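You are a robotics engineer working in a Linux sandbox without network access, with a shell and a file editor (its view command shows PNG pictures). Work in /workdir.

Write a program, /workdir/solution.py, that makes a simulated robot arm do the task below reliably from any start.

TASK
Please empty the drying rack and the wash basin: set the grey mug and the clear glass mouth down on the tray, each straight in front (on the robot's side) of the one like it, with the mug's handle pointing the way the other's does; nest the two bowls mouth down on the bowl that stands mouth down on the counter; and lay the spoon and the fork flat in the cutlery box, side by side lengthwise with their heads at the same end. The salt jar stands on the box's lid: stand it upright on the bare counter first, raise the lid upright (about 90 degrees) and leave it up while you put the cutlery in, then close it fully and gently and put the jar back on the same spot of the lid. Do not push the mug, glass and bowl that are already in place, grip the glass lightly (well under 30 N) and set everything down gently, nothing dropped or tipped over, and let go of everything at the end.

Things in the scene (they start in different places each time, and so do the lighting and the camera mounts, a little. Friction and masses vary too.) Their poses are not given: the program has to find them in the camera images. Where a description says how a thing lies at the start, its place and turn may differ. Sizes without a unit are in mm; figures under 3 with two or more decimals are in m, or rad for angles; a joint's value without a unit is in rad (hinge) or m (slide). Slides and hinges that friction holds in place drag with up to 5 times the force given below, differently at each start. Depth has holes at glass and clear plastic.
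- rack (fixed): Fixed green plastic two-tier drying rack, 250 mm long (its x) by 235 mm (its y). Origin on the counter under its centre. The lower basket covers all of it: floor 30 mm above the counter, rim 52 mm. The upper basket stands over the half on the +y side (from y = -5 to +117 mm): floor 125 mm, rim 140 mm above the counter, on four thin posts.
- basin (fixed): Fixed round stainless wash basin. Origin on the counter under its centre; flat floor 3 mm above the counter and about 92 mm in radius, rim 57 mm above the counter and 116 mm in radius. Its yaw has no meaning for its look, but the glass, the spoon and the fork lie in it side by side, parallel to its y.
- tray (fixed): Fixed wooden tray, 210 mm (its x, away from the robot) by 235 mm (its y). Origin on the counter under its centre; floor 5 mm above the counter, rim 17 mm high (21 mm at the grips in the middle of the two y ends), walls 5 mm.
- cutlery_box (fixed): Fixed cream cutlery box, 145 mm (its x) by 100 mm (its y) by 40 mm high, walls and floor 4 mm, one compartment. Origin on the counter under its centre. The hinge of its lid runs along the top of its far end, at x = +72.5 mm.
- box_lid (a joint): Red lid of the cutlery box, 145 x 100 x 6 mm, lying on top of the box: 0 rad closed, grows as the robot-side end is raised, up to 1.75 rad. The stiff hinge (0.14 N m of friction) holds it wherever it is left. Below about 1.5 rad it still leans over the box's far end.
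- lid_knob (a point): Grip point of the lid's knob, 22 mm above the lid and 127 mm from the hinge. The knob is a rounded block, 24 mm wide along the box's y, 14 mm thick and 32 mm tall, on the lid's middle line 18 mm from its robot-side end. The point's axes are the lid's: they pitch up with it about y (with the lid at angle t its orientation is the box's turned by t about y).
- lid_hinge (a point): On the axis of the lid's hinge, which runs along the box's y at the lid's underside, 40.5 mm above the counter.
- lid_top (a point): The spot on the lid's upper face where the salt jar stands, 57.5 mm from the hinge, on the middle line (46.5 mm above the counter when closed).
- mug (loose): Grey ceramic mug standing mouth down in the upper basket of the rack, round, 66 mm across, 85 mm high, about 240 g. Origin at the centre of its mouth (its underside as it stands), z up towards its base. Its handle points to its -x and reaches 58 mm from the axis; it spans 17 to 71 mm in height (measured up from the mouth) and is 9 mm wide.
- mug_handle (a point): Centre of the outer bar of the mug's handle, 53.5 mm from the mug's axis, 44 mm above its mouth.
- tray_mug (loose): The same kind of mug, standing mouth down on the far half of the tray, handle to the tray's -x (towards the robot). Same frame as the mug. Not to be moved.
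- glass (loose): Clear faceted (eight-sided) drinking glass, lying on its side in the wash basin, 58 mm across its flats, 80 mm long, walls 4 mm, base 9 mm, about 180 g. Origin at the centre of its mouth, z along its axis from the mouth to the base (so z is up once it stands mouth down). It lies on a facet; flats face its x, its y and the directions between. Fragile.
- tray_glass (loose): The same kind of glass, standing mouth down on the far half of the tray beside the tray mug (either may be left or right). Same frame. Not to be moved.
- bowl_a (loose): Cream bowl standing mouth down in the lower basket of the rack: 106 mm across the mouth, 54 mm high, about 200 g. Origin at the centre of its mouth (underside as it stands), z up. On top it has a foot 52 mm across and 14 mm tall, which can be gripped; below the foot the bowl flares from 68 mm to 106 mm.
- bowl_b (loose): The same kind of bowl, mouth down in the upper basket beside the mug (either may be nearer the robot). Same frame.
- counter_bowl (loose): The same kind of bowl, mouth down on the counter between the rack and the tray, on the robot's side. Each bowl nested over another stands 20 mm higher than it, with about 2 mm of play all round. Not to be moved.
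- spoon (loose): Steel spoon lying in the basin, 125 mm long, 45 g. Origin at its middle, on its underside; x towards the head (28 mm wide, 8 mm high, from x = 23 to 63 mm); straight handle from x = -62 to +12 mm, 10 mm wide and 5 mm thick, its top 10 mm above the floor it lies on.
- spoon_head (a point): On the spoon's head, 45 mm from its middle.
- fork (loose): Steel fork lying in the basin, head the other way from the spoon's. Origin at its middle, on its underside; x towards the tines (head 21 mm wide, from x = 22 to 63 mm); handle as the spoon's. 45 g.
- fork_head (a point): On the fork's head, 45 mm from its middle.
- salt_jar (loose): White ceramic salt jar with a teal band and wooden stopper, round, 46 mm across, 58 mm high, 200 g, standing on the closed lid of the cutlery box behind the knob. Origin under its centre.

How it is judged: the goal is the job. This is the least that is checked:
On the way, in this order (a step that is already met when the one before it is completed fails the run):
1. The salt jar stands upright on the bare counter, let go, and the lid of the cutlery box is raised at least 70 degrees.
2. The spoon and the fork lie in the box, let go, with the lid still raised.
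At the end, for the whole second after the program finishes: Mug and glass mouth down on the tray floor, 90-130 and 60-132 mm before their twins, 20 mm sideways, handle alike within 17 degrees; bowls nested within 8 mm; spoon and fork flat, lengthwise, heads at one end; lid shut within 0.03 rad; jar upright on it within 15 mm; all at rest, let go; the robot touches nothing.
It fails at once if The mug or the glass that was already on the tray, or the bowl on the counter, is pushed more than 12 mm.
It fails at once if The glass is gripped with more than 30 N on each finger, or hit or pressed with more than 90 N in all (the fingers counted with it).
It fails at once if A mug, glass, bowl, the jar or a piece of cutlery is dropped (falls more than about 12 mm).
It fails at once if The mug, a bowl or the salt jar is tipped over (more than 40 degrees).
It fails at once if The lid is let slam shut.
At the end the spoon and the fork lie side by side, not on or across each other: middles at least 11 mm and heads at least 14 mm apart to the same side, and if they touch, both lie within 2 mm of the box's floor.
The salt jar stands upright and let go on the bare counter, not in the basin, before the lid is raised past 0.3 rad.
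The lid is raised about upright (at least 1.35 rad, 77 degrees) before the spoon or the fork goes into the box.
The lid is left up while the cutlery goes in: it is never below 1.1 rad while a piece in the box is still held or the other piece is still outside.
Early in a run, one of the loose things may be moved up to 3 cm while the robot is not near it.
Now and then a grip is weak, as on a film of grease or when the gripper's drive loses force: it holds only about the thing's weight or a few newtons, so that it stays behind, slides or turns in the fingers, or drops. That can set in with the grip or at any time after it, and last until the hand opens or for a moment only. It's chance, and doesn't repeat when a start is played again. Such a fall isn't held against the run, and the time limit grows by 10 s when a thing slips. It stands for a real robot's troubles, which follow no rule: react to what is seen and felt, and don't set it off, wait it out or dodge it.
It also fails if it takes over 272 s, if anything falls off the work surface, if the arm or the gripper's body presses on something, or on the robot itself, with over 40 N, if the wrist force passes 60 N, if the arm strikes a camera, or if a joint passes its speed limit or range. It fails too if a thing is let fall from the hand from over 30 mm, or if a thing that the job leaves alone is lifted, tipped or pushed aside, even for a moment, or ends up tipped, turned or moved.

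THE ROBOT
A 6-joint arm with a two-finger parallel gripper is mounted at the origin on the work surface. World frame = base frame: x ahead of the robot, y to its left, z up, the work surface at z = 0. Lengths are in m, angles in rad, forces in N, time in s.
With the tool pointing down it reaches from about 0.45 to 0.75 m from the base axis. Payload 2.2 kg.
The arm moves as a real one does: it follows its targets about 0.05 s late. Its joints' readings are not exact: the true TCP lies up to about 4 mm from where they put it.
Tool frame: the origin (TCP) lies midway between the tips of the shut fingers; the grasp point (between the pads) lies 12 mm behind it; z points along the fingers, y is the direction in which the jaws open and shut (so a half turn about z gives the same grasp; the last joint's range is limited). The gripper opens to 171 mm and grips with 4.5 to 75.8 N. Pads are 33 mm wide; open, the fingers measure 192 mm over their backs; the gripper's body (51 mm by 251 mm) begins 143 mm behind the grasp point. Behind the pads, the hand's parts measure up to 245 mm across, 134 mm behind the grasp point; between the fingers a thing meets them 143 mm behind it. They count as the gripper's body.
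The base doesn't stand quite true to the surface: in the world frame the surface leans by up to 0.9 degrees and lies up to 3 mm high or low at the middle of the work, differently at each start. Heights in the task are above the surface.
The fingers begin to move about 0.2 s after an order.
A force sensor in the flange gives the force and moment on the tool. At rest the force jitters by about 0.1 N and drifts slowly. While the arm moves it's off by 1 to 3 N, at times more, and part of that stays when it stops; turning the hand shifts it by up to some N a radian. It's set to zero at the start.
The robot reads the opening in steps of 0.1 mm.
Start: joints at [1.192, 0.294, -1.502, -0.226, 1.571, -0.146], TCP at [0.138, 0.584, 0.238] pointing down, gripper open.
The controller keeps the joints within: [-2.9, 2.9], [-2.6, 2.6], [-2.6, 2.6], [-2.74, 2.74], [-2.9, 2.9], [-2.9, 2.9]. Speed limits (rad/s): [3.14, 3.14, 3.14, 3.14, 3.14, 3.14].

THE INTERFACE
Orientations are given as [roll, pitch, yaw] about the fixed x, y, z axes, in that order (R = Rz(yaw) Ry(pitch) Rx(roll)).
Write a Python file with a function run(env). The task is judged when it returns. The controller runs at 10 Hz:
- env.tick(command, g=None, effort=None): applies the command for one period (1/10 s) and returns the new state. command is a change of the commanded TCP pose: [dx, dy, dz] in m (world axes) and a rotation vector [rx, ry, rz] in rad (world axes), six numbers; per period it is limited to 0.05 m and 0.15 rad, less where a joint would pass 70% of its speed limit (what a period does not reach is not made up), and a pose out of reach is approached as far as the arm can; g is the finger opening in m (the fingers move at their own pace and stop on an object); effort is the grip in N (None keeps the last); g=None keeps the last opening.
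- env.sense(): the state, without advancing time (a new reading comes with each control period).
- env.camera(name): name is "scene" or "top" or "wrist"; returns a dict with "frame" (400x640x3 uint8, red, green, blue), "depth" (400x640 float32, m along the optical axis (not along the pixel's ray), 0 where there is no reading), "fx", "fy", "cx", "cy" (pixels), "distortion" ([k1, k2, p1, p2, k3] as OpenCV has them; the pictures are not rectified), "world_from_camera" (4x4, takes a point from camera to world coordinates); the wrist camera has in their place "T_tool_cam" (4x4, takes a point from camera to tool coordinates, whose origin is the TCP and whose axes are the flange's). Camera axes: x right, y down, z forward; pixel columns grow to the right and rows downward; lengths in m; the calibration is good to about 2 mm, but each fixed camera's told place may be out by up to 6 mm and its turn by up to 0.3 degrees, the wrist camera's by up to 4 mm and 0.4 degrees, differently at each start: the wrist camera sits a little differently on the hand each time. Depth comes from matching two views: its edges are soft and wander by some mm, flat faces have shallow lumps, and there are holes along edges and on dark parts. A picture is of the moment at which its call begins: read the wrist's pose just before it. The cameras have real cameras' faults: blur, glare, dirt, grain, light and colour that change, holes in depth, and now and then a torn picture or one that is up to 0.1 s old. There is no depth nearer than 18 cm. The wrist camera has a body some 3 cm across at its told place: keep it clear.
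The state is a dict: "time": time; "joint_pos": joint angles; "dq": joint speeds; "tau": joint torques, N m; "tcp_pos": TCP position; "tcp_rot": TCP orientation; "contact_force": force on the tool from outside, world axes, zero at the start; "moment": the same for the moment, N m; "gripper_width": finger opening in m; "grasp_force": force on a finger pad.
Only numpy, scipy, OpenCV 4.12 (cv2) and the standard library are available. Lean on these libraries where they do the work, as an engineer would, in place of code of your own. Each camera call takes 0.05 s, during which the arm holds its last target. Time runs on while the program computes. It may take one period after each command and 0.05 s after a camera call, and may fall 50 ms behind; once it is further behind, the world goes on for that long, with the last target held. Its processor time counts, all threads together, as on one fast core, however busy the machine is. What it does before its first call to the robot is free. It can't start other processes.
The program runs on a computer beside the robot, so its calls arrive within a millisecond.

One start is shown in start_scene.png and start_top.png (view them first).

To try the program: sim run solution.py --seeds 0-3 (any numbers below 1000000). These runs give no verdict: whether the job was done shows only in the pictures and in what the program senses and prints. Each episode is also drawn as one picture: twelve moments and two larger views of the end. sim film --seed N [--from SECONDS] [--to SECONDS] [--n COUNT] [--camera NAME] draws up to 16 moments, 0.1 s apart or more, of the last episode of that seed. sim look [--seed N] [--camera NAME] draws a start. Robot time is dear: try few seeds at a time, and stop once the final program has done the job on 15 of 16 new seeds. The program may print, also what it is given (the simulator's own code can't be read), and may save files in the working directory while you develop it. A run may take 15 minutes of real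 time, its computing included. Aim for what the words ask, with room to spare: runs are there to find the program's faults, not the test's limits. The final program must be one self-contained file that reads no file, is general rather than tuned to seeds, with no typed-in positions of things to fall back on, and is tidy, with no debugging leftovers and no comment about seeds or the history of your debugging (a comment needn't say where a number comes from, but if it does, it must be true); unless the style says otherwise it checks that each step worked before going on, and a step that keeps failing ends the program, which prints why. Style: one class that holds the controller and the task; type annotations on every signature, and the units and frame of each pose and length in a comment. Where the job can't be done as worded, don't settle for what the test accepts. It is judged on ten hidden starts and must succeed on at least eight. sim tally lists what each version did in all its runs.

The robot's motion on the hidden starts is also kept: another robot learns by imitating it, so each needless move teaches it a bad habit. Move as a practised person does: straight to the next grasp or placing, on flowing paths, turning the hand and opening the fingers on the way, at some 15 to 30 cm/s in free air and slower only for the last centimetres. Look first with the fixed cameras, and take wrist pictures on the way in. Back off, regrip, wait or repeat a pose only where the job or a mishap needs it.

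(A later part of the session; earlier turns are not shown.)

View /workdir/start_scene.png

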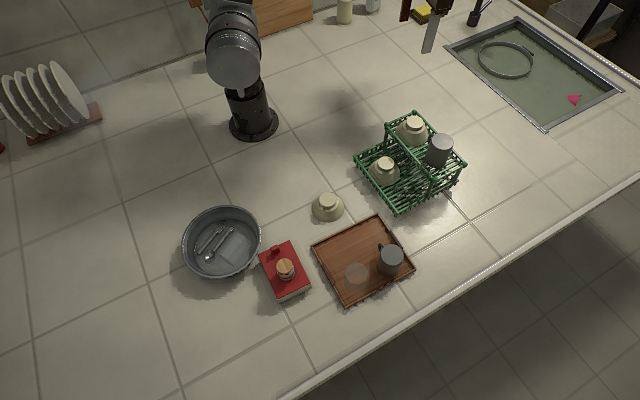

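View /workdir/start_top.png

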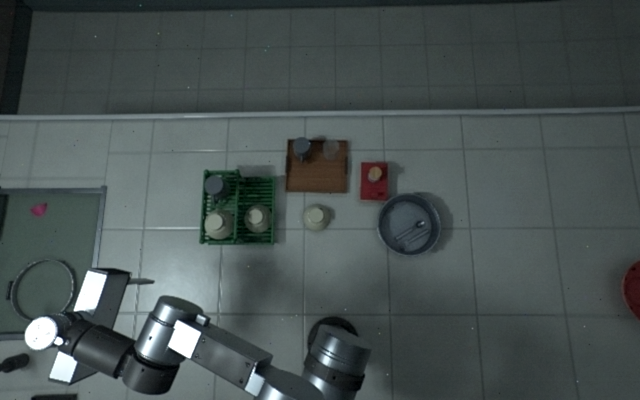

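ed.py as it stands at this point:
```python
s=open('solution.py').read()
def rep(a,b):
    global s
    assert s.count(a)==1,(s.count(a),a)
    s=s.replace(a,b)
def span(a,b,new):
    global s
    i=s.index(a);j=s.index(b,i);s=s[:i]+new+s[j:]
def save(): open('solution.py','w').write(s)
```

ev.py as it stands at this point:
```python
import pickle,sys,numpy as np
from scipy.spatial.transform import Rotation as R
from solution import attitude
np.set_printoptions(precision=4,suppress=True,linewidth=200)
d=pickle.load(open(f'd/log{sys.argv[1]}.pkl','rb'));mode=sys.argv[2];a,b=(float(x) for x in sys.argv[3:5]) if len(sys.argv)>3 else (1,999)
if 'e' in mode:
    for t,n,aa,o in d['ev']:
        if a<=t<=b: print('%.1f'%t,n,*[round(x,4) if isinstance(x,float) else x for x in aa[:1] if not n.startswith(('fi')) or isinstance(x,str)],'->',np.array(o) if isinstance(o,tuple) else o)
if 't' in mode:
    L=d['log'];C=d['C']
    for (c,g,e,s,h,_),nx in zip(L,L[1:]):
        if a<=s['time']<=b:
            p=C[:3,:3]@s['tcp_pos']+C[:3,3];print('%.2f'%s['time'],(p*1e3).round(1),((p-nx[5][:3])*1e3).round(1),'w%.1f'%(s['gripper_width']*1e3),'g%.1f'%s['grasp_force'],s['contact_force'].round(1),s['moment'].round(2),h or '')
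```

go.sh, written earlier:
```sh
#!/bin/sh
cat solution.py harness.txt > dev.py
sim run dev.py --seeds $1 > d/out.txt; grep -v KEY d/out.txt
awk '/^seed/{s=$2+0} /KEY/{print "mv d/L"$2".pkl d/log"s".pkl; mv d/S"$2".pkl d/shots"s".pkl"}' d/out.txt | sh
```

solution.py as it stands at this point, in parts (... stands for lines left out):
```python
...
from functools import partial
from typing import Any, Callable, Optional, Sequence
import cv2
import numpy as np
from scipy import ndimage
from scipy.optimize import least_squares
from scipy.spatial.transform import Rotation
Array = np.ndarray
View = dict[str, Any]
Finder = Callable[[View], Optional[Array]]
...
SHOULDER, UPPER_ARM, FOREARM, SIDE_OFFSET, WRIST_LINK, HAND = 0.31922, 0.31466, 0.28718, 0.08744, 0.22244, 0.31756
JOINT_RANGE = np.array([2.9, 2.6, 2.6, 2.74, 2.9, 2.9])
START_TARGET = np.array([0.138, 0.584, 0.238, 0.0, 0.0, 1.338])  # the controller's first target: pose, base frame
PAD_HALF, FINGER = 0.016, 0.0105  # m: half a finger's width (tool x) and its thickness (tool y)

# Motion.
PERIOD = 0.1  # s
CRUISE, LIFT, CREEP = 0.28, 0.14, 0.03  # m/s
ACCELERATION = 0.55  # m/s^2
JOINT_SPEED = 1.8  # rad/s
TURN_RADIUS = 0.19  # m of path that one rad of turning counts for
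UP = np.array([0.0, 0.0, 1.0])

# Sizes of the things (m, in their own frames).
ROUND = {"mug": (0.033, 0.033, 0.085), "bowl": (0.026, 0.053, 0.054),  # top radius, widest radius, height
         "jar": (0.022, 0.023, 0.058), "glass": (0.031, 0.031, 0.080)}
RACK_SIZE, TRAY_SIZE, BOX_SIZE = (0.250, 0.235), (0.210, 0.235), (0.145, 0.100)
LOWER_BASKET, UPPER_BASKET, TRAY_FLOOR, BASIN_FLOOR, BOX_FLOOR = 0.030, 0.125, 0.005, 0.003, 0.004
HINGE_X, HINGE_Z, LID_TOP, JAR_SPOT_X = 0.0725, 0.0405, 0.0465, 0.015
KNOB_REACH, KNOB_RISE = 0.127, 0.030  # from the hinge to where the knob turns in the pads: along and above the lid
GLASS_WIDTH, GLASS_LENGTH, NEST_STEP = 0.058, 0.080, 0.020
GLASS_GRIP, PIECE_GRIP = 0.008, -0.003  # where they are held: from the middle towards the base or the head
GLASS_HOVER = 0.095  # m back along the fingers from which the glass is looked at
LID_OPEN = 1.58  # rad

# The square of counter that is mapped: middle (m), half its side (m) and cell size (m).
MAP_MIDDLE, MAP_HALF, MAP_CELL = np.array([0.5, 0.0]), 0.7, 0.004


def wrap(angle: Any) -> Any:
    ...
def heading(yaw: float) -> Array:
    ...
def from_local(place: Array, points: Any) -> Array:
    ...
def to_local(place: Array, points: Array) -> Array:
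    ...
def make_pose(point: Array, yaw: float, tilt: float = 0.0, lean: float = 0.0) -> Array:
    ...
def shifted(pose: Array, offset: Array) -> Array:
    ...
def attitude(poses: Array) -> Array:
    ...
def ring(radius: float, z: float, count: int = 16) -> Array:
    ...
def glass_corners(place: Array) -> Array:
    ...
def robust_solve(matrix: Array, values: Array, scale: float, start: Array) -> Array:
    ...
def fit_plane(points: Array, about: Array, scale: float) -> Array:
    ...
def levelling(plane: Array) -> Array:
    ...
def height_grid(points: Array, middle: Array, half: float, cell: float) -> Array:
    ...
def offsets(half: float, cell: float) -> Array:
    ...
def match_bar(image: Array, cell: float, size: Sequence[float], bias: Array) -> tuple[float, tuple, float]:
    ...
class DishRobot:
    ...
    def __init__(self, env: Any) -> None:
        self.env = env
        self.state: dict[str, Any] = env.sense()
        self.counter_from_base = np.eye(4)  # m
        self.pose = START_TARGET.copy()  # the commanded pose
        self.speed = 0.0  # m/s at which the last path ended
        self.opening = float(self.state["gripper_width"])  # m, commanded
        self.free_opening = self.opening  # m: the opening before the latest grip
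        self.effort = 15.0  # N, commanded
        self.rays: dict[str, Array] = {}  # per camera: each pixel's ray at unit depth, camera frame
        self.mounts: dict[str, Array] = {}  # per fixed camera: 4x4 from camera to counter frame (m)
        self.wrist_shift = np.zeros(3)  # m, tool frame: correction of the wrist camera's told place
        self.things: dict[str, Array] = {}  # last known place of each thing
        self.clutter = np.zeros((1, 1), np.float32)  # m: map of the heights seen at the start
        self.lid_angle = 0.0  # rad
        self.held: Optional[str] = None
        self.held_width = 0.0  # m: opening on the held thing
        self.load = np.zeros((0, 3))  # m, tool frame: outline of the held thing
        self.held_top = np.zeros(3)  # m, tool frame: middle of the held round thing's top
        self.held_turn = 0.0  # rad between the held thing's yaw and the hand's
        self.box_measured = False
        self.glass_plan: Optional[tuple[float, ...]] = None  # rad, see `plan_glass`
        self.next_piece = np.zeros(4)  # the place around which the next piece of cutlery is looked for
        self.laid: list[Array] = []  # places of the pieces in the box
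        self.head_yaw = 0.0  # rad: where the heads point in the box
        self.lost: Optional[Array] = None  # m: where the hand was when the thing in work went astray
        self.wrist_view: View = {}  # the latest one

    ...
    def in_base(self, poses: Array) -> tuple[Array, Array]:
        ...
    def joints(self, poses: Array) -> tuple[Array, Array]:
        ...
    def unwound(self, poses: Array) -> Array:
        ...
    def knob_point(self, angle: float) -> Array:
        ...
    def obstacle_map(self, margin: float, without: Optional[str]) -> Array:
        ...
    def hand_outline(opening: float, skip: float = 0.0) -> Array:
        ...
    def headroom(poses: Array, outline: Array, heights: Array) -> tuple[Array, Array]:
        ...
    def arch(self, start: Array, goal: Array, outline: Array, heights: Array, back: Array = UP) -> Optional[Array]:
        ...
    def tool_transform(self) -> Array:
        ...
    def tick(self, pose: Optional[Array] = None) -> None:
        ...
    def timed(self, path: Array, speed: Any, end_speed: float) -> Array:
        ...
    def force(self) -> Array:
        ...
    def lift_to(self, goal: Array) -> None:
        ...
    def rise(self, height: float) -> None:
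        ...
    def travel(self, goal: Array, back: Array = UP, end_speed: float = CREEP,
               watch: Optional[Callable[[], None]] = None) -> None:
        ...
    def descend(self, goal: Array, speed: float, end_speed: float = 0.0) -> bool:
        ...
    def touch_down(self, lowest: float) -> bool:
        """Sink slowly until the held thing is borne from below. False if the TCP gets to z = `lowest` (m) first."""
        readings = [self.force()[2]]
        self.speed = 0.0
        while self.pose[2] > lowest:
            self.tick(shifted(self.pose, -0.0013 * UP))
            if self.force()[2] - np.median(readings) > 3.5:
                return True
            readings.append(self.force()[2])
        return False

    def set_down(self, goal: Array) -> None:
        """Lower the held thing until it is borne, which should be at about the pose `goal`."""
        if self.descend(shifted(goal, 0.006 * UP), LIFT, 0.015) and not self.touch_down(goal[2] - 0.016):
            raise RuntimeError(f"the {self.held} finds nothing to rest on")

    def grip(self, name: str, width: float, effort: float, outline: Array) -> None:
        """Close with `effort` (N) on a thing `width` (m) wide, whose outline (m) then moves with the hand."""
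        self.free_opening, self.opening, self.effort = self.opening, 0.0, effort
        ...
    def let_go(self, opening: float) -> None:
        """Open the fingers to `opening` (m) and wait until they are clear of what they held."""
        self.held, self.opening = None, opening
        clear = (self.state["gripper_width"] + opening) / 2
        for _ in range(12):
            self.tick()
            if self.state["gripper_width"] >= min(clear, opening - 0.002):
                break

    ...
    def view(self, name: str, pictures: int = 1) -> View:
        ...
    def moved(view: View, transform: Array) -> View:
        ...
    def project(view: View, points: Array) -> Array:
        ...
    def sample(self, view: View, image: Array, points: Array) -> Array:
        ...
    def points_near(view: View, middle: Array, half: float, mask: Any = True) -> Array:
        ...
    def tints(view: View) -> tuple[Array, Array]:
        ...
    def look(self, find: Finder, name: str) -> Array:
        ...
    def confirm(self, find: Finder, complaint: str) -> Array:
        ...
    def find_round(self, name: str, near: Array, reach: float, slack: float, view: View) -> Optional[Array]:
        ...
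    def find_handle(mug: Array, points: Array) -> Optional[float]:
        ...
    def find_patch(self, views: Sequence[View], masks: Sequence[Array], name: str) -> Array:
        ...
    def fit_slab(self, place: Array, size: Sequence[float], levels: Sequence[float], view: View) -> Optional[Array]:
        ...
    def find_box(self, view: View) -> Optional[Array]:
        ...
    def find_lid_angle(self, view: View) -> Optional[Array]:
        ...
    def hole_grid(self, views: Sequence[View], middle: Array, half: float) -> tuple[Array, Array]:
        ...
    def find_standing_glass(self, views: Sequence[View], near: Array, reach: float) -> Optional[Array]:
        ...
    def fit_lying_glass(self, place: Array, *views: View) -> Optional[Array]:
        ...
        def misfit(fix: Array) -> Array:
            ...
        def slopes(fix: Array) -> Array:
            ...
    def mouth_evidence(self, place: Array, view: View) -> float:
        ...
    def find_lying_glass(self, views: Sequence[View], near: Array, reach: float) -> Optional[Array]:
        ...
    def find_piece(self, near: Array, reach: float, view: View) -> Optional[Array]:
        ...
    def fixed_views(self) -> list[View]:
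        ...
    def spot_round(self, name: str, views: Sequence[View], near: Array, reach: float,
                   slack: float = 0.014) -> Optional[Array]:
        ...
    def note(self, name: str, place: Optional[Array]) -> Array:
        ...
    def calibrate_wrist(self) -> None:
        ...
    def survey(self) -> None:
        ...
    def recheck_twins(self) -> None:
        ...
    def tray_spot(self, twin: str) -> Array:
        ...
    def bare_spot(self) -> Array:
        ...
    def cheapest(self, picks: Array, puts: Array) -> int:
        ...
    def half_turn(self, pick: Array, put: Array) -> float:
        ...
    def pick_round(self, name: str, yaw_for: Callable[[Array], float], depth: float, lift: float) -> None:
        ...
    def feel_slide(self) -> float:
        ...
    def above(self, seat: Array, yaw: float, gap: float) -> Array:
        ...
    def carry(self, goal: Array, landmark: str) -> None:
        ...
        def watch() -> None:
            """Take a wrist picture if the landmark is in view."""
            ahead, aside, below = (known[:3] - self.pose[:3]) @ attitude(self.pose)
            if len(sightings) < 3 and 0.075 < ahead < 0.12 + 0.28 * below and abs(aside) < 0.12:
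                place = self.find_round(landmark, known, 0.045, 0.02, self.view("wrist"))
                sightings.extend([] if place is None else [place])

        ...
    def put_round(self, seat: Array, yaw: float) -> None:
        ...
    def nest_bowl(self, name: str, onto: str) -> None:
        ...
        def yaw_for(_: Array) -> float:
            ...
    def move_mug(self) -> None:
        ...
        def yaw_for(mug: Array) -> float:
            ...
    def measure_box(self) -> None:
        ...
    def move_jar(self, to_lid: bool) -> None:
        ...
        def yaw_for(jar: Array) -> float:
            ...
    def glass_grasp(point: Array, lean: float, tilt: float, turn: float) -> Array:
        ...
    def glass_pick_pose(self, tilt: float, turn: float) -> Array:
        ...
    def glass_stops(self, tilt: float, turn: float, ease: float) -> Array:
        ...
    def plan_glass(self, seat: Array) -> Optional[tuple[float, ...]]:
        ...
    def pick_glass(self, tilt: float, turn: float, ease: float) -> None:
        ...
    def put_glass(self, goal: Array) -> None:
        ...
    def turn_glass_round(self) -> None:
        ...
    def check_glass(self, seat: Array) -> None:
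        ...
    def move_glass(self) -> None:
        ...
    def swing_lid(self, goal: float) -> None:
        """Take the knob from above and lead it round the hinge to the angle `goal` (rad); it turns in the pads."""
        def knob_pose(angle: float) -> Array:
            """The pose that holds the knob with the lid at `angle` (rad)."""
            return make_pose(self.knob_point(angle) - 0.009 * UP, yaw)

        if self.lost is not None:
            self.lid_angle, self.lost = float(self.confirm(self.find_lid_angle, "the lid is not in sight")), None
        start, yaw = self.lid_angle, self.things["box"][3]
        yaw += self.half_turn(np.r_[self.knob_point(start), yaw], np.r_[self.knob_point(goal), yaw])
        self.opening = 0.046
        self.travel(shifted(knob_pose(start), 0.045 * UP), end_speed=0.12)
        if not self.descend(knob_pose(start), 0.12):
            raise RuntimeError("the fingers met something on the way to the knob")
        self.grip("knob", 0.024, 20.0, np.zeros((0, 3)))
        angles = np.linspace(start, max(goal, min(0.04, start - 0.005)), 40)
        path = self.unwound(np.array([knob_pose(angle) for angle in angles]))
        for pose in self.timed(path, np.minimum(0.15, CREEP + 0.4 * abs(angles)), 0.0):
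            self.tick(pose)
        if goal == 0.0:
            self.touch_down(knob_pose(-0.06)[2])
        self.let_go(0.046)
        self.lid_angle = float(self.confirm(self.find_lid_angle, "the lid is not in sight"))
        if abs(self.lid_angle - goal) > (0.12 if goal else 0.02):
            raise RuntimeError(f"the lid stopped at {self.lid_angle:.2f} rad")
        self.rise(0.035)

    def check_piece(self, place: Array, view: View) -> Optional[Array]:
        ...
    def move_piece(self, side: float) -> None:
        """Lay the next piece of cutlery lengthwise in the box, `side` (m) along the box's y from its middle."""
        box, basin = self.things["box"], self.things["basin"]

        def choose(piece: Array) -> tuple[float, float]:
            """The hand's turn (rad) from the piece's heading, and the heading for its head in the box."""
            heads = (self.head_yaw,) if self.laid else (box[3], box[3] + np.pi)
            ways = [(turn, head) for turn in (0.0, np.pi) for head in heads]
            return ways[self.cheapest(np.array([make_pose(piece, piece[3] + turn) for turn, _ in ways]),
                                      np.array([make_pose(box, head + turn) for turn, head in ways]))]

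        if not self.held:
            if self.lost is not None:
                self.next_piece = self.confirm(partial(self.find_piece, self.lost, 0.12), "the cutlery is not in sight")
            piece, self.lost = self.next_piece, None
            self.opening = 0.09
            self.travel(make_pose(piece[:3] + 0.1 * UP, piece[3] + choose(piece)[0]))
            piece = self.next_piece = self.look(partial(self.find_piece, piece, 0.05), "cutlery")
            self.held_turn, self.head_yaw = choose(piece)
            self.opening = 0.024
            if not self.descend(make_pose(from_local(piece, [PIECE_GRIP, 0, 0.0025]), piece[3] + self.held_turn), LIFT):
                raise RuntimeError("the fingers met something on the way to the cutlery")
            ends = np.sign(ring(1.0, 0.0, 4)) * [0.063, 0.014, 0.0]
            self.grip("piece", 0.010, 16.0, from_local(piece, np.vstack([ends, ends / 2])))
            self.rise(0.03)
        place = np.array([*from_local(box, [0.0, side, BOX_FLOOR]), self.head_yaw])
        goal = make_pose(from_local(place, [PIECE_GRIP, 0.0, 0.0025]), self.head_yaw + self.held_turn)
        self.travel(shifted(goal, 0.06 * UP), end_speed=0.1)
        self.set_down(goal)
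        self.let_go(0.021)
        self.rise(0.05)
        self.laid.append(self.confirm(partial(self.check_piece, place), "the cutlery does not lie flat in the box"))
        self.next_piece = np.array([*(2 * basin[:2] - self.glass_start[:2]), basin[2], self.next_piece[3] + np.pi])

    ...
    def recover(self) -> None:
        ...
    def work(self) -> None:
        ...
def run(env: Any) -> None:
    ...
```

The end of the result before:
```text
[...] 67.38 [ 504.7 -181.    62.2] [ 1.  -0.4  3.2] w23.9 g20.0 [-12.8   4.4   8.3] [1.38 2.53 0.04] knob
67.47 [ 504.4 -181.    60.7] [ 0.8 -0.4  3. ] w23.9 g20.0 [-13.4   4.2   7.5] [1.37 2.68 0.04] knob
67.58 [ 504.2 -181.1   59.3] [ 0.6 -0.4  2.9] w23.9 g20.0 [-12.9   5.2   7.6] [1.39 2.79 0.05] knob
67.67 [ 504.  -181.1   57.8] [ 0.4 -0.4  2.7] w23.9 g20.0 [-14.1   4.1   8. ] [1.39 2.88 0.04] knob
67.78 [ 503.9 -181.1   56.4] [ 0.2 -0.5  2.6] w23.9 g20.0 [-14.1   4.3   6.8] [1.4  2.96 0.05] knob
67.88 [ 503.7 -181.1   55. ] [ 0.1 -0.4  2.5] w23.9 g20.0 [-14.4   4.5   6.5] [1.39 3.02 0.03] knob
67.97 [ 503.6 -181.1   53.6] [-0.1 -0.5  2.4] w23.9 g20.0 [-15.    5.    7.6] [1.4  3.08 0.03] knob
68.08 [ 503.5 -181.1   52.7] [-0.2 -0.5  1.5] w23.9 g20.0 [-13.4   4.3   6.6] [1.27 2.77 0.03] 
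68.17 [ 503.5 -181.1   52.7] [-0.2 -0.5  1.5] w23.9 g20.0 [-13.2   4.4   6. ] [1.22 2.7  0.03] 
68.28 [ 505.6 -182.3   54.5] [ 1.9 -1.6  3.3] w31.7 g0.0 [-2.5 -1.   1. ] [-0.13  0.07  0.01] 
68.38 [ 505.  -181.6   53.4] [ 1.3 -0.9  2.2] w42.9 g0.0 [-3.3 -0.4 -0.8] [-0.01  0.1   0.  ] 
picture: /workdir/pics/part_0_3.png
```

```bash
cd /workdir; rm -f d/S*.pkl d/shots*; python3 - <<'E'
from ed import *
rep('''            self.tick(shifted(self.pose, -0.0013 * UP))
            if self.force()[2] - np.median(readings) > 3.5:
                return True
''','''            self.tick(shifted(self.pose, -0.001 * UP))
            pressing = self.force()[2] - np.median(readings)
            if pressing > 3.2:
                self.relief = min(pressing / STIFFNESS, 0.002)
                return True
''')
rep('''        for _ in range(12):
            self.tick()
''','''        relieved, self.relief = shifted(self.pose, self.relief * UP), 0.0
        for _ in range(12):
            self.tick(relieved)
''')
rep('''        self.effort = 15.0''','''        self.relief = 0.0  # m by which the hand is pressed down too far
        self.effort = 15.0''')
rep('''UP = np.array''','''STIFFNESS = 6000.0  # N/m of the arm, pressed down
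UP = np.array''')
rep('''    def set_down(self, goal: Array) -> None:
        """Lower the held thing until it is borne, which should be at about the pose `goal`."""
        if self.descend(shifted(goal, 0.006 * UP), LIFT, 0.015)''','''    def set_down(self, goal: Array, speed: float = LIFT) -> None:
        """Lower the held thing at `speed` (m/s) until it is borne, which should be at about the pose `goal`."""
        if self.descend(shifted(goal, 0.004 * UP), speed, 0.01)''')
rep('''        self.travel(shifted(goal, 0.06 * UP), end_speed=0.1)
        self.set_down(goal)''','''        self.travel(shifted(goal, 0.058 * UP), end_speed=0.06)
        self.set_down(goal, 0.06)''')
span('''        self.grip("knob"''','''        self.let_go(0.046)''','''        free, give = self.force(), np.zeros(3)
        self.grip("knob", 0.024, 42.0, np.zeros((0, 3)))
        angles = np.linspace(start, goal + np.sign(goal - start) * KNOB_CREEP, 40)
        path = self.unwound(np.array([knob_pose(angle) for angle in angles]))
        hinge = from_local(self.things["box"], [HINGE_X, 0.0, HINGE_Z - 0.009])
        for pose in self.timed(path, np.clip(0.012 + 0.45 * angles, 0.012, 0.15), 0.0):
            self.tick(shifted(pose, give))
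            push, spoke = self.force() - free, (pose[:3] - hinge) / np.linalg.norm(pose[:3] - hinge)
            give += 0.5 * spoke * (push @ spoke - np.clip(push @ spoke, -4.0, 4.0)) / STIFFNESS
            if not goal and pose[2] < knob_pose(0.01)[2] and push[2] > 16.0:
                break
''')
rep("GLASS_HOVER = ","KNOB_CREEP = 0.025  # rad by which the lid falls behind the hand\nGLASS_HOVER = ")
rep("abs(aside) < 0.12","abs(aside) < 0.15")
save()
h=open('harness.txt').read()
h=h.replace("pickle.dump(e.shots,","pickle.dump([(n,st,{**c,'frame':cv2.imencode('.jpg',c['frame'],[1,97,7,0x111111])[1],'depth':(c['depth']*2e4).clip(0,65535).astype(np.uint16)}) for n,st,c in e.shots[:9]+e.shots[9:][-90:]],")
open('harness.txt','w').write(h)
E
cat > pl.py <<'E'
import pickle,sys,numpy as np,cv2
rows=[]
for sd in sys.argv[1:]:
    d=pickle.load(open(f'd/log{sd}.pkl','rb'));L=d['log']
    t=np.array([l[3]['time'] for l in L]);p=np.array([l[3]['tcp_pos'] for l in L]);F=np.array([np.linalg.norm(l[3]['contact_force']) for l in L])
    v=np.r_[0,np.linalg.norm(np.diff(p,axis=0),axis=1)/np.diff(t)];im=np.full((300,1900,3),255,np.uint8);k=1900/t[-1]
    for i in range(0,int(t[-1]),5): cv2.line(im,(int(i*k),0),(int(i*k),300),(220,220,220));cv2.putText(im,str(i),(int(i*k),12),0,.4,(0,0,0))
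    im[299::-80]=200
    for y,c in((p[:,2]*800,(255,0,0)),(v*800,(0,150,0)),(F*8,(0,0,255)),(np.array([l[3]['joint_pos'][5] for l in L])*40+150,(170,170,170))): cv2.polylines(im,[np.c_[t*k,299-y].astype(np.int32)],False,c,1,16)
    rows.append(im)
cv2.imwrite('d/w.png',np.vstack(rows))
E
time ./go.sh 0-2,14 ; python3 pl.py 0 1 2 14
```

View /workdir/d/w.png

```text
seed 0: ran (79.49 s, 0.24 s of it while the program computed)
  peaks (forces smoothed over 0.04 s; joint_speed as a share of its limit): {'wrist_N': 24.1, 'joint_speed': 0.59}
  printed:
    67.0 s, close the lid: the lid stopped at 0.08 rad
    Done after 78.1 s.
seed 1: ran (51.56 s, 0.16 s of it while the program computed)
  peaks (forces smoothed over 0.04 s; joint_speed as a share of its limit): {'wrist_N': 12.25, 'joint_speed': 0.5}
  printed:
    39.8 s, move the glass: the lying glass finds nothing to rest on
    43.3 s, move the glass: the lying glass finds nothing to rest on
    46.8 s, move the glass: the lying glass finds nothing to rest on
    50.3 s, move the glass: the lying glass finds nothing to rest on
    Stopped: could not move the glass.
seed 2: ran (56.8 s, 0.2 s of it while the program computed)
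  peaks (forces smoothed over 0.04 s; joint_speed as a share of its limit): {'wrist_N': 13.44, 'joint_speed': 0.49}
  printed:
    14.6 s, nest the upper bowl: the upper bowl slipped out of the fingers
    52.2 s, raise the lid: the lid is not in sight
    54.0 s, raise the lid: the lid is not in sight
    55.4 s, raise the lid: the lid is not in sight
    55.5 s, raise the lid: the pose is out of the arm's reach
    Stopped: could not raise the lid.
seed 14: ran (53.13 s, 0.18 s of it while the program computed)
  peaks (forces smoothed over 0.04 s; joint_speed as a share of its limit): {'wrist_N': 13.2, 'joint_speed': 0.53}
  printed:
    48.3 s, raise the lid: the lid is not in sight
    50.1 s, raise the lid: the lid is not in sight
    51.5 s, raise the lid: the lid is not in sight
    51.8 s, raise the lid: there is no clear path
    Stopped: could not raise the lid.
seed 0 drawn, picture: /workdir/pics/film_28_0.png
seed 1 drawn, picture: /workdir/pics/film_28_1.png
seed 2 drawn, picture: /workdir/pics/film_28_2.png
seed 14 drawn, picture: /workdir/pics/film_28_14.png
4 run

real	2m59.727s
user	0m0.068s
sys	0m0.036s
```

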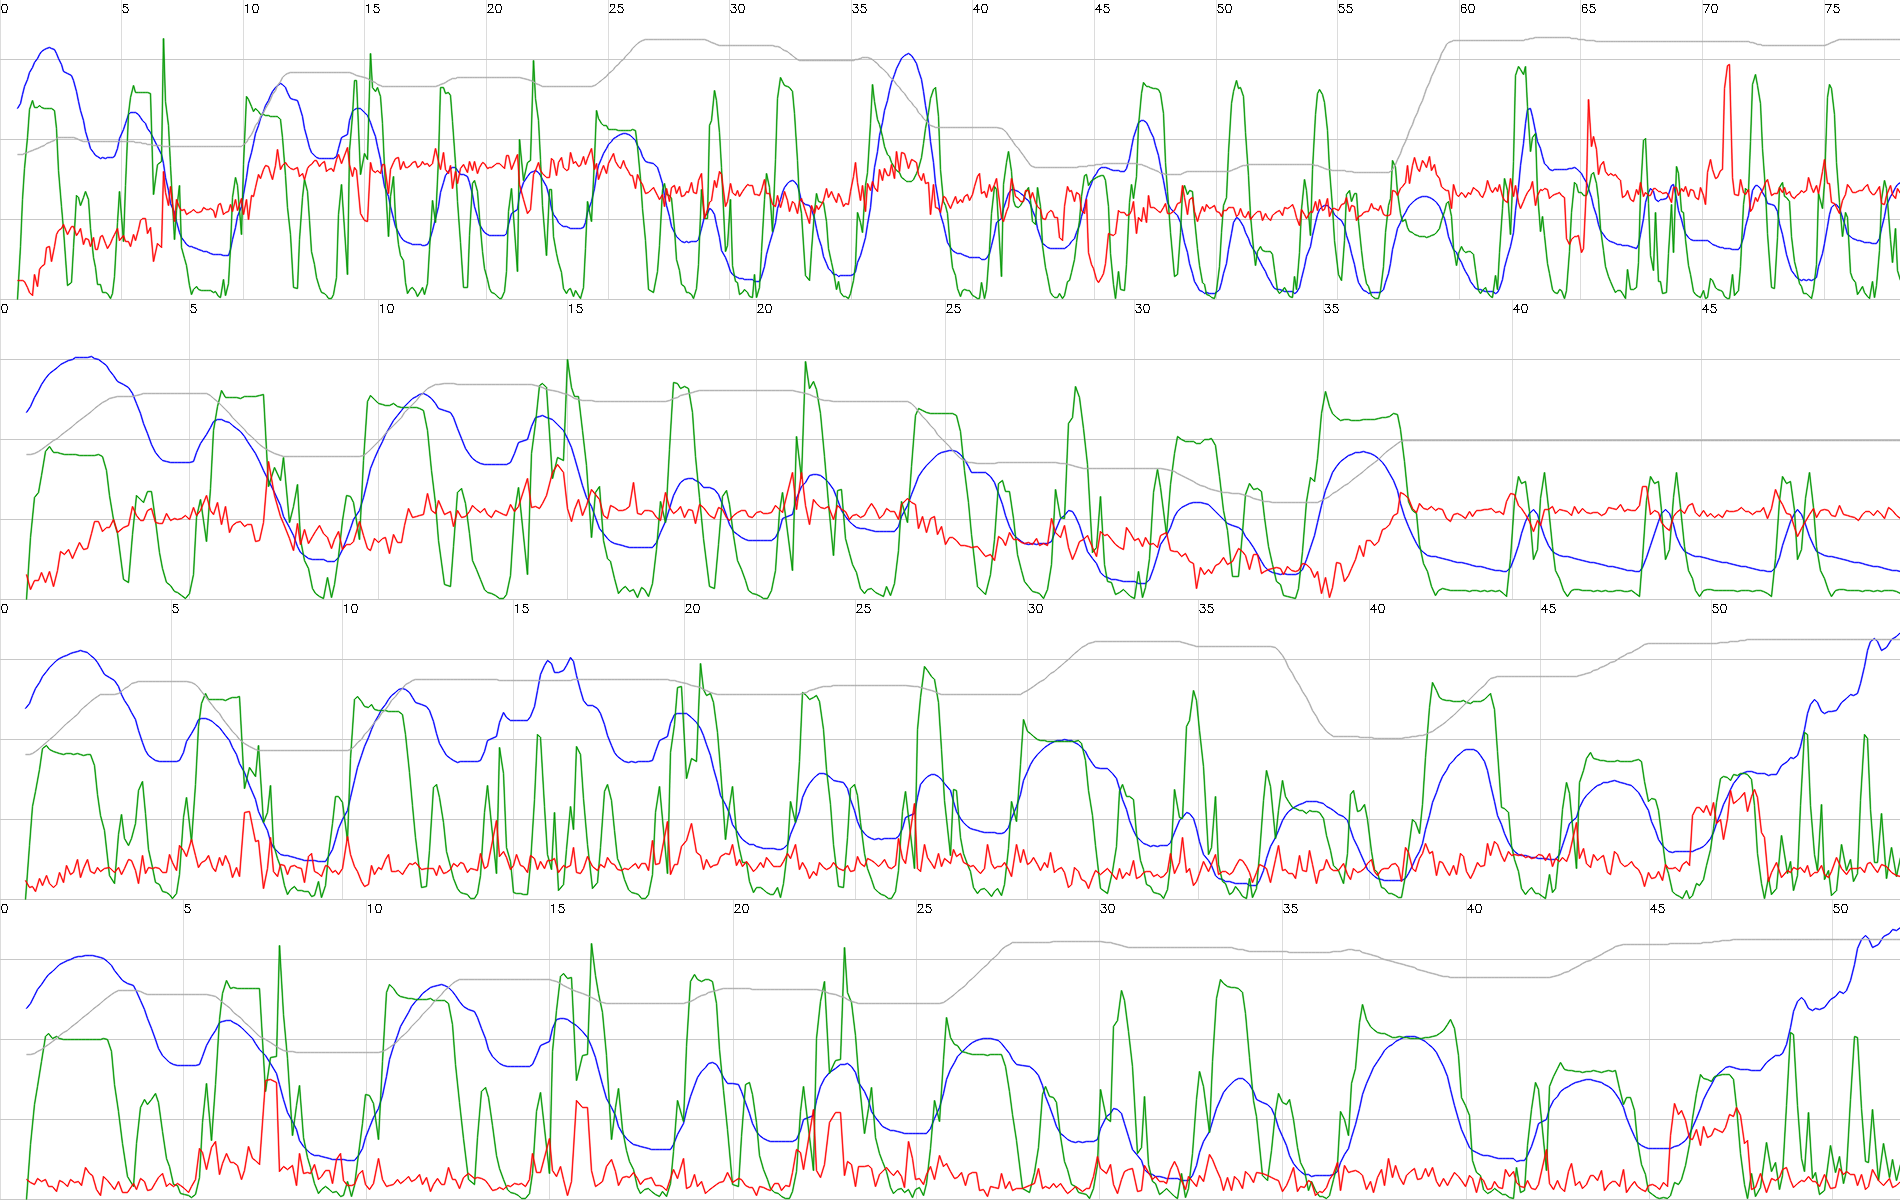

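```bash
cd /workdir; python3 ev.py 1 e 29 40|grep -v travel; python3 ev.py 1 t 37.2 40; python3 ev.py 0 t 64 67.1 | awk 'NR%2';echo;  python3 ev.py 0 t 70.3 71.3; python3 ev.py 0 e | grep lid_a;  python3 ev.py 14 t 45.4 48 | awk 'NR%2'
cat > sh.py <<'E'
import pickle,sys,numpy as np,cv2,v as vv
from solution import *
np.set_printoptions(precision=4,suppress=True,linewidth=200)
def shots(sd):
    return [(n,s,{**c,'frame':cv2.imdecode(c['frame'],1),'depth':c['depth'].astype('f4')/2e4}) for n,s,c in pickle.load(open(f'd/shots{sd}.pkl','rb'))]
class One:
    def __init__(s,sh): s.sh=sh
    def sense(s): return s.sh[1]
    def camera(s,n): return s.sh[2]
def robot(sd,sh,r=None):
    if r is None:
        d=pickle.load(open(f'd/log{sd}.pkl','rb'));r=DishRobot(One(sh));r.things=d['things'];r.counter_from_base=d['C'];r.wrist_shift=d['ws'];r.mounts=d['mounts']
    r.env=One(sh);return r,r.view(sh[0])
def at(sd,t,n='wrist'): return robot(sd,min((s for s in shots(sd) if s[0]==n),key=lambda s:abs(s[1]['time']-t)))
if __name__=='__main__':
    o=[]
    for a in sys.argv[1:]:
        sd,t,*n=a.split(':');r,v=at(sd,float(t),*n);o.append(np.vstack([v['frame'][...,::-1],vv.hm(v,v['camera'],.19)]))
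    o+=[o[0]*0]*(-len(o)%3 if len(o)>3 else 0)
    cv2.imwrite('d/w.png',cv2.resize(np.vstack([np.hstack(o[i:i+3]) for i in range(0,len(o),3)]),None,fx=.8,fy=.8,interpolation=3))
E
python3 sh.py 2:51.8 2:53.7 0:46.1; sim film --seed 1 --from 37 --to 51 --n 8 --camera wrist
```

View /workdir/d/w.png

View /workdir/pics/part_1_1.png

```text
29.3 descend [ 0.648  -0.264   0.0302  0.      0.     -0.0165] -> True
29.8 touch_down 0.0102 -> True
30.2 let_go 0.064 -> None
30.7 find_round jar -> [ 0.6493 -0.2645  0.0629  0.    ]
30.7 move_jar -> None
30.7 plan_glass [0.5711 0.0902 0.0092] -> [0.8727 0.     0.     2.9671]
32.5 fit_lying_glass -> [ 0.336  -0.3178  0.0362  1.0107]
32.6 fit_lying_glass -> [ 0.3359 -0.3184  0.0362  1.013 ]
32.6 look glass -> [ 0.3359 -0.3181  0.0362  1.0119]
33.8 descend [ 0.3377 -0.3152  0.0324 -0.7399  0.4627  1.0119] -> True
34.3 grip lying glass -> None
37.8 descend [ 0.5749  0.0896  0.0566 -0.1212 -0.6875  6.1087] -> True
39.8 touch_down 0.0366 -> False
39.8 move_glass -> EXC the lying glass finds nothing to rest on
37.26 [575.2  88.3  94.4] [ 0.3 -1.3  4.7] w58.0 g14.0 [-10.9   2.9  -5.6] [ 0.28  1.52 -0.02] lying glass
37.36 [575.6  88.1  83.3] [ 0.7 -1.4  5.4] w58.0 g14.0 [-9.8  2.8 -4.9] [ 0.25  1.48 -0.04] lying glass
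37.46 [575.4  87.9  72.7] [ 0.5 -1.6  3.2] w58.0 g14.0 [-9.1  1.5 -5.7] [ 0.2   1.59 -0.09] lying glass
37.56 [575.5  88.1  65.9] [ 0.6 -1.5  2.5] w58.0 g14.0 [-9.7  2.8 -6.3] [ 0.24  1.56 -0.06] lying glass
37.66 [575.6  88.6  61.5] [ 0.8 -1.   2.5] w58.0 g14.0 [-9.3  1.6 -6.2] [ 0.26  1.51 -0.04] lying glass
37.76 [575.5  88.7  58.1] [ 0.7 -0.9  1.5] w58.0 g14.0 [-9.1  1.1 -6.5] [ 0.23  1.52 -0.07] lying glass
37.86 [575.5  89.   56.6] [ 0.6 -0.6  1. ] w58.0 g14.0 [-9.8  2.  -5.9] [ 0.23  1.51 -0.05] lying glass
37.96 [575.6  89.1  56.3] [ 0.8 -0.4  1.7] w58.0 g14.0 [-9.7  2.3 -4.9] [ 0.23  1.42 -0.03] lying glass
38.06 [575.6  89.2  55.2] [ 0.7 -0.3  1.5] w58.0 g14.0 [-9.5  2.1 -5.8] [ 0.22  1.44 -0.04] lying glass
38.16 [575.4  89.3  53.9] [ 0.6 -0.3  1.2] w58.0 g14.0 [-9.6  1.9 -5.3] [ 0.22  1.43 -0.04] lying glass
38.26 [575.4  89.3  52.7] [ 0.5 -0.2  1.1] w58.0 g14.0 [-8.2  1.6 -5.6] [ 0.24  1.45 -0.05] lying glass
38.36 [575.3  89.4  51.6] [ 0.5 -0.2  1. ] w58.0 g14.0 [-8.4  0.7 -4.8] [ 0.24  1.45 -0.06] lying glass
38.46 [575.3  89.4  50.6] [ 0.5 -0.2  0.9] w58.0 g14.0 [-9.2  1.6 -5.1] [ 0.24  1.44 -0.05] lying glass
38.56 [575.3  89.4  49.5] [ 0.5 -0.2  0.9] w58.0 g14.0 [-8.9  2.3 -5.4] [ 0.23  1.44 -0.04] lying glass
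38.66 [575.3  89.4  48.5] [ 0.4 -0.2  0.9] w58.0 g14.0 [-9.1  1.9 -4.6] [ 0.22  1.44 -0.05] lying glass
38.76 [575.3  89.4  47.5] [ 0.4 -0.2  0.9] w58.0 g14.0 [-9.1  1.7 -4.1] [ 0.23  1.43 -0.04] lying glass
38.86 [575.3  89.4  46.5] [ 0.4 -0.2  0.9] w58.0 g14.0 [-9.4  1.4 -5.5] [ 0.23  1.44 -0.05] lying glass
38.96 [575.3  89.4  45.5] [ 0.4 -0.2  0.9] w58.0 g14.0 [-8.8  1.6 -5.2] [ 0.22  1.44 -0.05] lying glass
39.06 [575.3  89.4  44.5] [ 0.4 -0.2  0.9] w58.0 g14.0 [-9.5  1.8 -5.5] [ 0.22  1.43 -0.04] lying glass
39.16 [575.3  89.4  43.5] [ 0.4 -0.2  0.9] w58.0 g14.0 [-9.7  2.4 -4.8] [ 0.22  1.42 -0.04] lying glass
39.26 [575.3  89.4  42.5] [ 0.4 -0.2  0.9] w58.0 g14.0 [-9.8  2.3 -4.9] [ 0.24  1.44 -0.04] lying glass
39.36 [575.3  89.4  41.5] [ 0.4 -0.2  0.9] w58.0 g14.0 [-9.6  1.9 -5.5] [ 0.23  1.44 -0.05] lying glass
39.46 [575.3  89.4  40.5] [ 0.4 -0.2  0.9] w58.0 g14.0 [-9.9  2.1 -5.2] [ 0.23  1.44 -0.05] lying glass
39.56 [575.3  89.4  39.5] [ 0.4 -0.2  0.9] w58.0 g14.0 [-9.7  1.3 -4.7] [ 0.22  1.44 -0.04] lying glass
39.66 [575.3  89.4  38.5] [ 0.4 -0.2  0.9] w58.0 g14.0 [-9.4  1.7 -5.3] [ 0.23  1.44 -0.05] lying glass
39.76 [575.4  89.4  37.8] [ 0.6 -0.2  1.2] w58.0 g14.0 [-9.7  1.8 -3.8] [ 0.19  1.24 -0.06] lying glass
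39.86 [575.2  89.4  38.1] [ 0.4 -0.2 -2.2] w58.0 g14.0 [-10.5   1.   -6.2] [ 0.25  1.54 -0.06] lying glass
39.96 [574.4  89.3  43.1] [-0.4 -0.2 -6.4] w58.0 g14.0 [-10.1   0.7  -8.6] [ 0.24  1.71 -0.08] lying glass
64.03 [ 679.2 -203.1  154.6] [ 0.2 -0.2  0.2] w38.1 g0.0 [-10.4  -8.   -0.6] [-0.32  0.36 -0.06] 
64.22 [ 680.  -201.   154.9] [1.1 1.9 0.5] w23.8 g42.0 [-12.2  -3.6   2.4] [ 1.06  0.81 -0.19] 
64.42 [ 679.  -201.   155.1] [ 4.1  1.7 -0. ] w23.8 g42.0 [-5.5 -5.2  0.4] [ 0.6  -1.01 -0.25] knob
64.62 [ 662.4 -200.1  157. ] [8.7 1.4 0.2] w23.8 g42.0 [-3.6 -5.9 -2.9] [ 0.33 -2.03 -0.33] knob
64.83 [ 633.5 -198.6  156. ] [8.4 1.2 2.6] w23.8 g42.0 [-1.8 -5.8 -4.8] [ 0.17 -2.38 -0.3 ] knob
65.03 [ 607.7 -197.2  149.8] [9.7 1.  6.3] w23.8 g46.4 [-1.4 -5.1 -2.4] [ 0.32 -2.98 -0.27] knob
65.22 [ 584.5 -196.1  138.7] [11.   0.7 10.5] w23.8 g43.7 [-8.7 -1.5 11.1] [ 1.62 -0.74 -0.17] knob
65.42 [ 561.9 -195.   120.3] [ 9.9  0.5 11.3] w23.8 g42.0 [-14.    0.2  12.9] [ 2.1   1.11 -0.09] knob
65.62 [ 542.7 -194.    97.1] [ 6.8  0.6 10.3] w23.8 g42.0 [-14.9  -0.3  11.4] [ 1.88  1.14 -0.05] knob
65.83 [ 532.4 -193.5   78.5] [3.7 0.6 6.7] w23.8 g42.0 [-14.2  -0.5   8.6] [ 1.64  1.12 -0.04] knob
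66.03 [ 528.7 -193.4   69.2] [3.2 0.6 5.2] w23.8 g42.0 [-14.5  -0.9   6.6] [ 1.61  1.03 -0.06] knob
66.22 [ 527.2 -193.3   64.5] [3.2 0.6 4.7] w23.8 g42.0 [-14.   -1.    7.2] [ 1.58  0.86 -0.07] knob
66.42 [ 526.5 -193.3   62.4] [3.4 0.5 4.8] w23.8 g42.0 [-13.8  -0.6   7.4] [ 1.66  0.88 -0.06] knob
66.62 [ 525.9 -193.2   60.4] [3.6 0.5 4.9] w23.8 g42.0 [-13.3  -0.8   6.4] [ 1.63  0.71 -0.05] knob
66.83 [ 525.7 -193.2   59.7] [3.4 0.5 4.2] w23.8 g42.0 [-11.7  -1.6   5.2] [ 1.45  0.31 -0.07] 
67.03 [ 523.3 -196.2   58.3] [ 1.  -2.4  2.8] w42.8 g0.0 [-9.9 -7.7 -0.1] [-0.26  0.34 -0.06] 

70.33 [ 530.1 -193.4   63.5] [1.6 0.8 2.7] w23.7 g42.0 [-15.6  -3.6   6.8] [ 1.    1.41 -0.06] knob
70.42 [ 529.4 -193.3   61.2] [1.8 0.7 2.4] w23.7 g42.0 [-14.5  -3.2   6.5] [ 0.84  1.07 -0.1 ] knob
70.53 [ 529.1 -193.3   59.8] [1.9 0.7 2.4] w23.7 g42.0 [-13.3  -3.3   6. ] [ 0.82  0.92 -0.11] knob
70.62 [ 528.8 -193.3   58.6] [2.  0.7 2.4] w23.7 g42.0 [-13.4  -3.7   6.2] [ 0.82  0.91 -0.1 ] knob
70.72 [ 528.5 -193.3   57.6] [2.  0.7 2.4] w23.7 g42.0 [-14.4  -3.7   6.1] [ 0.83  0.95 -0.11] knob
70.83 [ 528.3 -193.3   56.7] [2.1 0.7 2.5] w23.7 g42.0 [-14.3  -4.2   6.3] [ 0.82  0.9  -0.11] knob
70.92 [ 528.3 -193.4   56.4] [2.4 0.6 3.1] w23.7 g42.0 [-20.2  -1.1  16.9] [ 1.82  2.82 -0.08] knob
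71.03 [ 528.3 -193.4   56.4] [2.4 0.6 3. ] w23.7 g42.0 [-22.4   0.   18.7] [ 2.09  3.28 -0.09] 
71.12 [ 528.3 -193.4   56.4] [2.4 0.6 3. ] w23.7 g42.0 [-22.3   0.2  19. ] [ 2.11  3.3  -0.07] 
71.22 [ 526.3 -194.7   54.6] [ 0.4 -0.8  1.2] w31.5 g0.0 [-11.8  -9.4  -1.1] [-0.41  0.53 -0.07] 
46.1 find_lid_angle -> 1.5299433367249307
67.0 find_lid_angle -> 0.07662257082836178
68.4 find_lid_angle -> 0.07721709989179633
71.3 find_lid_angle -> -0.0009079826469685359
45.48 [ 523.8 -204.4   60.3] [0.3 0.1 0.2] w23.7 g42.0 [ 0.6  1.4 -0.2] [0.01 0.07 0.03] 
45.68 [ 524.3 -204.3   62.9] [-0.4  0.2 -1.1] w23.7 g42.0 [ 7.3 -1.4 -9.4] [-0.57 -1.26  0.05] knob
45.88 [ 525.4 -204.3   67. ] [-2.   0.3 -3.1] w23.7 g42.0 [ 6.  -1.4 -9.1] [-0.64 -0.77  0.05] knob
46.08 [ 529.  -204.3   77.4] [-3.9  0.3 -5.5] w23.7 g42.0 [ 0.5  0.2 -7.5] [-0.28  0.68  0.07] knob
46.28 [ 539.7 -204.2   98. ] [-5.9  0.5 -7.3] w23.7 g42.0 [-2.3  0.9 -8.3] [-0.13  0.94  0.06] knob
46.48 [ 558.8 -204.2  121.9] [-6.6  0.8 -5.4] w23.7 g42.0 [-1.3  1.1 -9. ] [0.14 0.85 0.09] knob
46.68 [ 582.1 -204.2  140.2] [-7.7  1.1 -4. ] w23.7 g42.0 [-6.7  3.9 -1.5] [0.95 2.54 0.07] knob
46.88 [ 609.8 -204.2  153.4] [-7.5  1.4 -2. ] w23.7 g42.0 [-6.2  5.9  0.5] [1.31 2.59 0.02] knob
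47.08 [ 640.  -204.2  160.4] [-6.5  1.8  0.5] w23.7 g42.0 [-5.8  6.   3.3] [1.49 2.42 0.  ] knob
47.28 [ 670.4 -204.2  161. ] [-4.4  2.1  2.9] w23.6 g42.0 [-4.6  5.8  7.1] [1.57 1.93 0.  ] knob
47.48 [ 687.5 -204.2  158.4] [1.  2.2 2.3] w23.6 g42.0 [-2.2  6.2  8.1] [1.46 1.52 0.03] knob
47.68 [ 689.3 -204.2  158. ] [2.8 2.3 2. ] w23.6 g42.0 [1.  4.6 5.6] [1.08 0.44 0.01] 
47.88 [ 687.2 -206.3  156.4] [0.8 0.2 0.4] w42.6 g0.0 [ 0.9  1.  -0.1] [0.01 0.04 0.03] 
picture: /workdir/pics/part_1_1.png
```

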